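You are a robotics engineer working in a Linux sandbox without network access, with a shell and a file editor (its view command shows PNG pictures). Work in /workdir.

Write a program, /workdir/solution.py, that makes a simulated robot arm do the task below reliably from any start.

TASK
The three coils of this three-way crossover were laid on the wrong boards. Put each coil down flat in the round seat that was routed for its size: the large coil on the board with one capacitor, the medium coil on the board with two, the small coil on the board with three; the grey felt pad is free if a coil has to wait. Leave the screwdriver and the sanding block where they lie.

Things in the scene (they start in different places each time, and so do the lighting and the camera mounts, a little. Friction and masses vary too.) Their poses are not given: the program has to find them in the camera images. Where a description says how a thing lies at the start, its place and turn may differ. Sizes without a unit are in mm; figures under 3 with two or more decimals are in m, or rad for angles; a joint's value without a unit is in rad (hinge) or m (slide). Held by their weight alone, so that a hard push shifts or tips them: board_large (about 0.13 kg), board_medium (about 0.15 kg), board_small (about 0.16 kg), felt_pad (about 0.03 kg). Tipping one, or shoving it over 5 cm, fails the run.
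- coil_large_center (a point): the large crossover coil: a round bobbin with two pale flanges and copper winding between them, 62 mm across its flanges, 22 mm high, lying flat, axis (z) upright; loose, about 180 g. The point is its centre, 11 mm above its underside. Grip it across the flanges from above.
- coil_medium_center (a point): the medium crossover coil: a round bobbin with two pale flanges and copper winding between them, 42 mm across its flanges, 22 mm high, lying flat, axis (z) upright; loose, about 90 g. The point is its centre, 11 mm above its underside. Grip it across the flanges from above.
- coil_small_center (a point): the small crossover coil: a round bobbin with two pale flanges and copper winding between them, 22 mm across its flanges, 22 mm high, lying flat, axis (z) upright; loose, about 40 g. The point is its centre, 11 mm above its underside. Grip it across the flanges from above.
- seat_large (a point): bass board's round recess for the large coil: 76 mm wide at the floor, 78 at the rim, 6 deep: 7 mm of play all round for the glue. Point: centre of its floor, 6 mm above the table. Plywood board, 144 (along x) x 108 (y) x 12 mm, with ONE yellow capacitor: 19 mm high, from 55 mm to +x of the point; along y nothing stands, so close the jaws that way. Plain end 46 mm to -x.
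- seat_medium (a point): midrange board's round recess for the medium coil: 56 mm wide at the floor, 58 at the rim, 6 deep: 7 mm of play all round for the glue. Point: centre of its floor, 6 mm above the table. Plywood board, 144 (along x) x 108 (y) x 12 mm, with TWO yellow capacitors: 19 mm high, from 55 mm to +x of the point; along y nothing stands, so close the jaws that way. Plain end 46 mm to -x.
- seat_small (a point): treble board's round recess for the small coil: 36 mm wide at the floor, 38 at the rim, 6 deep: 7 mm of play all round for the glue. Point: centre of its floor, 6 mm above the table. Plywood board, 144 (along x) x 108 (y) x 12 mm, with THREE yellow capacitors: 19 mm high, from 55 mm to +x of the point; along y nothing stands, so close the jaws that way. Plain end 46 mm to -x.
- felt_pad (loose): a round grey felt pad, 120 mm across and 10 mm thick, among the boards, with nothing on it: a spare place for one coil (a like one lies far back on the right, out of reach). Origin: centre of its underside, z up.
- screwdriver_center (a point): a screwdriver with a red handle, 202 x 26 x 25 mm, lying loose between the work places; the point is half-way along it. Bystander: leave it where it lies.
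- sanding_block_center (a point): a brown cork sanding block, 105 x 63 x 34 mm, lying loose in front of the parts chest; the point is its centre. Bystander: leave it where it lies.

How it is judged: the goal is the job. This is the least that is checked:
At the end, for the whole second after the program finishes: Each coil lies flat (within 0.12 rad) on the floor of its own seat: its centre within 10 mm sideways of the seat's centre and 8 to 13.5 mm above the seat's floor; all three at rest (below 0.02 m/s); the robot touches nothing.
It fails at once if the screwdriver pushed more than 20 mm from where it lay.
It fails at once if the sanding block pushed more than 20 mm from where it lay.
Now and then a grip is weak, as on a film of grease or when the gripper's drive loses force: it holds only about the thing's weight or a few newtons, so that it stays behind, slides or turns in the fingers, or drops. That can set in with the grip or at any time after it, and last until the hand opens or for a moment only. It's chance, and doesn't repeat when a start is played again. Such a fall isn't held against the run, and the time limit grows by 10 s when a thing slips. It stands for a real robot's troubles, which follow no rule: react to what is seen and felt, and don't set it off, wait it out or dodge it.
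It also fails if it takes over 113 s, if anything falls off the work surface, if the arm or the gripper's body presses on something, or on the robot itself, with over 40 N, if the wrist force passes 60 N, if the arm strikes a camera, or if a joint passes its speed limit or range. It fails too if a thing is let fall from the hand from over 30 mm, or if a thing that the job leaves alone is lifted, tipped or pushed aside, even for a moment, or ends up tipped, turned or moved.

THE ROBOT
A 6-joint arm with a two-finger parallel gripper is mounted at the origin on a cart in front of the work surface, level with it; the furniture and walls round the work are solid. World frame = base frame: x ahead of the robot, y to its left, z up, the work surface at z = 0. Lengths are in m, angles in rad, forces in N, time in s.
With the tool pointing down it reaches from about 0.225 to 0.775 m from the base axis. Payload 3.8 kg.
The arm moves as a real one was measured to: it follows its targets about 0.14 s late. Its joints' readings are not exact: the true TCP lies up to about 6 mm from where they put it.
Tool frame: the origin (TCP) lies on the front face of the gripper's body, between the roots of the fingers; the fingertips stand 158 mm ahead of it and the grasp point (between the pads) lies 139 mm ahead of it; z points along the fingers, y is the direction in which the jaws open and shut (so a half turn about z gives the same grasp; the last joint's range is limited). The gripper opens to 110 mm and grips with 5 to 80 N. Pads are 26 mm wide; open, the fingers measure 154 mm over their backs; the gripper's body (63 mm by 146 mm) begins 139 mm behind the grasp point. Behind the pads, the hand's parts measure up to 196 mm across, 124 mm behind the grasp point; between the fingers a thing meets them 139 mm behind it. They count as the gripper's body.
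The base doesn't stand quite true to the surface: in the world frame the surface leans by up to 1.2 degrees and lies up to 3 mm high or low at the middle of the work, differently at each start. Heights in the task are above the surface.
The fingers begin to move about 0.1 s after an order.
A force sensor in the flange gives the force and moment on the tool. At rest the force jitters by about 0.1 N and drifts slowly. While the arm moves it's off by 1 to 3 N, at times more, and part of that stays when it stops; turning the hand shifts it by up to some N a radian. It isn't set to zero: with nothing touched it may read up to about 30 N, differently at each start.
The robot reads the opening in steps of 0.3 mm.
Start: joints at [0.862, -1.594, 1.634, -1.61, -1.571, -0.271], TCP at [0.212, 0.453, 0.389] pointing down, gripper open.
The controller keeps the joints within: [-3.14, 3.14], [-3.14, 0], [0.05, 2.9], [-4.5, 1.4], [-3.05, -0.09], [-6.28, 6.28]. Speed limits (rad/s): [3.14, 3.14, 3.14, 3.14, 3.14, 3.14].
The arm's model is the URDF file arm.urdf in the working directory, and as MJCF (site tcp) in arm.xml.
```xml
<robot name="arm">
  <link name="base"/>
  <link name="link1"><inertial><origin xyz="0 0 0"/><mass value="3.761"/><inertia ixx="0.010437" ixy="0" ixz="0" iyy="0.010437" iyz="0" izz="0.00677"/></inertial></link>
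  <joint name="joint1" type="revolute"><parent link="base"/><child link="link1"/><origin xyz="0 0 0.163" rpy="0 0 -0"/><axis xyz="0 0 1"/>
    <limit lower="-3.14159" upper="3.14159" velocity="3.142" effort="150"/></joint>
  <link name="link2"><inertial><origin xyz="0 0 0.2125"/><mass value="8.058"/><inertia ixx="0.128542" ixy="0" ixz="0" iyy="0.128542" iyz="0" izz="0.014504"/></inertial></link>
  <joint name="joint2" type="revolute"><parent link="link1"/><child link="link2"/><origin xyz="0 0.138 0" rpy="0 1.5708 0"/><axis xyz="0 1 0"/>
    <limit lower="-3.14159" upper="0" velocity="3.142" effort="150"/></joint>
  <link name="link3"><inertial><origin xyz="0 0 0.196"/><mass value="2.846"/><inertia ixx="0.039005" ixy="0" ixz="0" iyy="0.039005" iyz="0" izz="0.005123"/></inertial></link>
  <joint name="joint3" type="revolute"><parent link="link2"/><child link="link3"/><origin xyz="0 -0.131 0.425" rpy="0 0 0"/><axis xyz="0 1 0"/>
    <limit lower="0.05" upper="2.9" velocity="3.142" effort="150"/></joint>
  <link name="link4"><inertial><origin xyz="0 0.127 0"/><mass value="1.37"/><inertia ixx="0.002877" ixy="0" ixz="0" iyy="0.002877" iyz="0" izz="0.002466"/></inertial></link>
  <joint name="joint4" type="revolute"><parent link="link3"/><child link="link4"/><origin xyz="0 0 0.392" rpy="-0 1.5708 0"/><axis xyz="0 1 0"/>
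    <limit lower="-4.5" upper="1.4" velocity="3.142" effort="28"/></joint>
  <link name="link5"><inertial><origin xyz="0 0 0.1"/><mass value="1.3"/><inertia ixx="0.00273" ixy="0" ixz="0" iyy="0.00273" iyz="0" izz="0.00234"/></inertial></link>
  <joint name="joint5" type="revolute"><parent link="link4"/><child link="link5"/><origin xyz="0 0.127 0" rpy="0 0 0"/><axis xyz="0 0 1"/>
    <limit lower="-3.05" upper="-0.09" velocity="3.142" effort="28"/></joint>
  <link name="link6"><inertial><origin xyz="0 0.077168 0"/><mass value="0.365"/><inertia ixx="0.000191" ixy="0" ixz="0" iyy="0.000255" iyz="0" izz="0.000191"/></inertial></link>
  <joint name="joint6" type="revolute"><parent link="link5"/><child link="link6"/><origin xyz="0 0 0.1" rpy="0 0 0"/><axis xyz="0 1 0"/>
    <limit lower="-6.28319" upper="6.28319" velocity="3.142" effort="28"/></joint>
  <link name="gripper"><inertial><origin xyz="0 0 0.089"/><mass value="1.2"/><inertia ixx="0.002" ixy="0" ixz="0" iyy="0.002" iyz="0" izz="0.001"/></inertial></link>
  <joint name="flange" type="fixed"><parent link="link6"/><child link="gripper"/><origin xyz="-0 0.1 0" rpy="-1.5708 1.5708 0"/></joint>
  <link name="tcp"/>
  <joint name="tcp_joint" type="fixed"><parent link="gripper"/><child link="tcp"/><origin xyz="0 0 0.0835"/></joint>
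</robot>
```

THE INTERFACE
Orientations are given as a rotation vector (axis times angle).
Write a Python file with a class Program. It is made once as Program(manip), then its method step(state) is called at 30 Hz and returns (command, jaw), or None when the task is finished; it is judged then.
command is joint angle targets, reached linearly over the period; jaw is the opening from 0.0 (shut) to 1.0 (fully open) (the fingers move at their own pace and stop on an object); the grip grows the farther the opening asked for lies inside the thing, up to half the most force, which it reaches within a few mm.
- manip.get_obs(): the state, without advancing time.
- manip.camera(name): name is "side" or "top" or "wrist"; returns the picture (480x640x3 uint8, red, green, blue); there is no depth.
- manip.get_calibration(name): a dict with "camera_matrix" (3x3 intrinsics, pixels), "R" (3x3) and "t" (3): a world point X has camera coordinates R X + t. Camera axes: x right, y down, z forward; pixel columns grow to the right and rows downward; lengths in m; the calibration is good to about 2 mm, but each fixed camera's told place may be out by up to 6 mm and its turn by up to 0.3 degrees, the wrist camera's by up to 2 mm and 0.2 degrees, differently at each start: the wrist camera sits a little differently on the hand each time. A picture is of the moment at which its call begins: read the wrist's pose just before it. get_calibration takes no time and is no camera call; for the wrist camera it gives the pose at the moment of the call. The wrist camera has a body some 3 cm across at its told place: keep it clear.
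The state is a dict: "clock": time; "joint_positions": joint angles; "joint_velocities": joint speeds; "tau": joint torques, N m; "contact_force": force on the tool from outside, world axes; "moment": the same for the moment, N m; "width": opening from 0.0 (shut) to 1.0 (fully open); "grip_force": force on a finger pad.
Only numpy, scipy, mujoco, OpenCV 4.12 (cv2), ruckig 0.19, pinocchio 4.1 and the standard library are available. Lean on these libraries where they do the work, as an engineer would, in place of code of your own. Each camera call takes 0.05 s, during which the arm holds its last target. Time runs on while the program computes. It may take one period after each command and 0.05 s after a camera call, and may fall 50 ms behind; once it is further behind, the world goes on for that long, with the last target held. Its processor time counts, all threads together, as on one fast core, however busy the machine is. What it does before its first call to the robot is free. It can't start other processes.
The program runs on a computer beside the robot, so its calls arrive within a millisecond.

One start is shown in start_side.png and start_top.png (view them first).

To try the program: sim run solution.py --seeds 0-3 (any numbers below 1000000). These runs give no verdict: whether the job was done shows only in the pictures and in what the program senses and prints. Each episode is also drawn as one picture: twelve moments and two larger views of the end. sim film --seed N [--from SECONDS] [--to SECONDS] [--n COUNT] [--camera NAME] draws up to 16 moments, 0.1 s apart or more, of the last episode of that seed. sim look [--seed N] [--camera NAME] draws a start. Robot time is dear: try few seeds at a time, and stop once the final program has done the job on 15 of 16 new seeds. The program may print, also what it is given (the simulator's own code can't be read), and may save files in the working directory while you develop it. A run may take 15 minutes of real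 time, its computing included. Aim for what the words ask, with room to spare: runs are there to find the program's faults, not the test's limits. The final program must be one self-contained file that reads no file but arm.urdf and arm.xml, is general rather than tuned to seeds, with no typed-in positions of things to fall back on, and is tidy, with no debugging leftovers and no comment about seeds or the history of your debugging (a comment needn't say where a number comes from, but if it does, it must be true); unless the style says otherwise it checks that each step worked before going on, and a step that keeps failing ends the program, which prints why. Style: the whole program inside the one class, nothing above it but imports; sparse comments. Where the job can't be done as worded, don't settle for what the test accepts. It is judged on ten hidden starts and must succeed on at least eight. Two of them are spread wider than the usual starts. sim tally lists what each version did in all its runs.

View /workdir/start_side.png

View /workdir/start_top.png

```bash
cd /workdir; ls -la; cat arm.xml; sim --help; nproc; python -c "import cv2,ruckig;print(cv2.__version__)"
```

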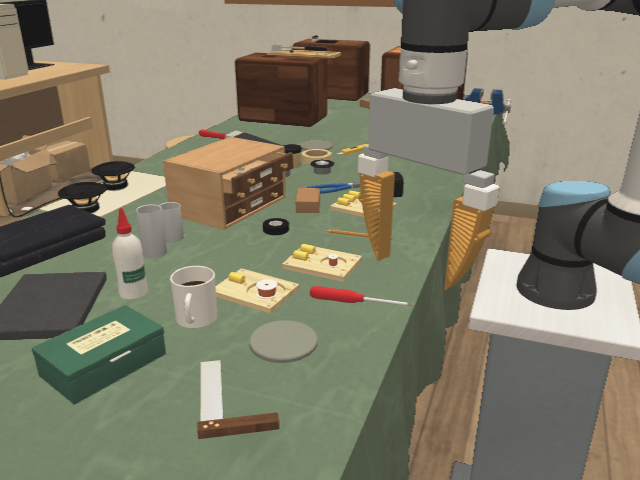

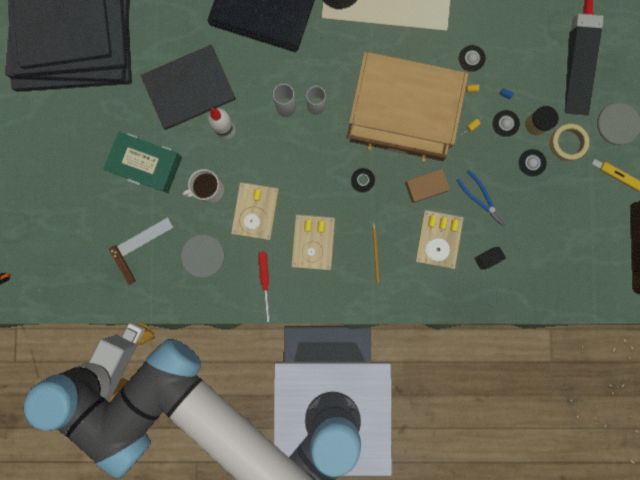

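```text
total 812
drwxr-xr-x  3 agent agent   4096 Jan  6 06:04 .
drwxr-xr-x 23 root  root    4096 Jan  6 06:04 ..
-rw-r--r--  1 agent agent   2853 Jan  1  1970 arm.urdf
-rw-r--r--  1 agent agent   1907 Jan  1  1970 arm.xml
drwxr-xr-x  2 agent agent   4096 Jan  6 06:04 pics
-rw-r--r--  1 agent agent 354090 Jan  1  1970 start_side.png
-rw-r--r--  1 agent agent 451822 Jan  1  1970 start_top.png
<mujoco model="arm">
  <compiler angle="radian" eulerseq="XYZ"/>
  <worldbody>
    <body name="link1" pos="0 0 0.163" euler="0 0 -0">
      <joint name="joint1" axis="0 0 1" range="-3.14159 3.14159" armature="2.93"/>
      <inertial pos="0 0 0" mass="3.761" fullinertia="0.010437 0.010437 0.00677 0 0 0"/>
      <body name="link2" pos="0 0.138 0" euler="0 1.5708 0">
        <joint name="joint2" axis="0 1 0" range="-3.14159 0" armature="2.94"/>
        <inertial pos="0 0 0.2125" mass="8.058" fullinertia="0.128542 0.128542 0.014504 0 0 0"/>
        <body name="link3" pos="0 -0.131 0.425" euler="0 0 0">
          <joint name="joint3" axis="0 1 0" range="0.05 2.9" armature="2.6"/>
          <inertial pos="0 0 0.196" mass="2.846" fullinertia="0.039005 0.039005 0.005123 0 0 0"/>
          <body name="link4" pos="0 0 0.392" euler="-0 1.5708 0">
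            <joint name="joint4" axis="0 1 0" range="-4.5 1.4" armature="0.307"/>
            <inertial pos="0 0.127 0" mass="1.37" fullinertia="0.002877 0.002877 0.002466 0 0 0"/>
            <body name="link5" pos="0 0.127 0" euler="0 0 0">
              <joint name="joint5" axis="0 0 1" range="-3.05 -0.09" armature="0.302"/>
              <inertial pos="0 0 0.1" mass="1.3" fullinertia="0.00273 0.00273 0.00234 0 0 0"/>
              <body name="link6" pos="0 0 0.1" euler="0 0 0">
                <joint name="joint6" axis="0 1 0" range="-6.28319 6.28319" armature="0.292"/>
                <inertial pos="0 0.077168 0" mass="0.365" fullinertia="0.000191 0.000255 0.000191 0 0 0"/>
                <body name="gripper" pos="-0 0.1 0" euler="-1.5708 1.5708 0">
                  <inertial pos="0 0 0.089" mass="1.2" diaginertia="0.002 0.002 0.001"/>
                  <site name="tcp" pos="0 0 0.0835"/>
                </body>
              </body>
            </body>
          </body>
        </body>
      </body>
    </body>
  </worldbody>
</mujoco>usage: sim [-h] {run,look,film,tally} ...

positional arguments:
  {run,look,film,tally}

options:
  -h, --help            show this help message and exit
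4
4.12.0
```

```bash
cd /workdir; for c in run look film tally; do sim $c --help; done; for s in 1 2 3 4 5 6; do sim look --seed $s --camera top; done; sim look --seed 1 --camera wrist; ls pics
```

```text
usage: sim run [-h] [--seeds SEEDS] [--film] program

positional arguments:
  program

options:
  -h, --help     show this help message and exit
  --seeds SEEDS
  --film
usage: sim look [-h] [--seed SEED] [--camera CAMERA]

options:
  -h, --help       show this help message and exit
  --seed SEED
  --camera CAMERA
usage: sim film [-h] [--seed SEED] [--from START] [--to STOP] [--n N]
                [--camera CAMERA]

options:
  -h, --help       show this help message and exit
  --seed SEED
  --from START
  --to STOP
  --n N
  --camera CAMERA
usage: sim tally [-h] [program]

positional arguments:
  program

options:
  -h, --help  show this help message and exit
picture: /workdir/pics/look_1.png
picture: /workdir/pics/look_2.png
picture: /workdir/pics/look_3.png
picture: /workdir/pics/look_4.png
picture: /workdir/pics/look_5.png
picture: /workdir/pics/look_6.png
picture: /workdir/pics/look_7.png
look_1.png
look_2.png
look_3.png
look_4.png
look_5.png
look_6.png
look_7.png
```

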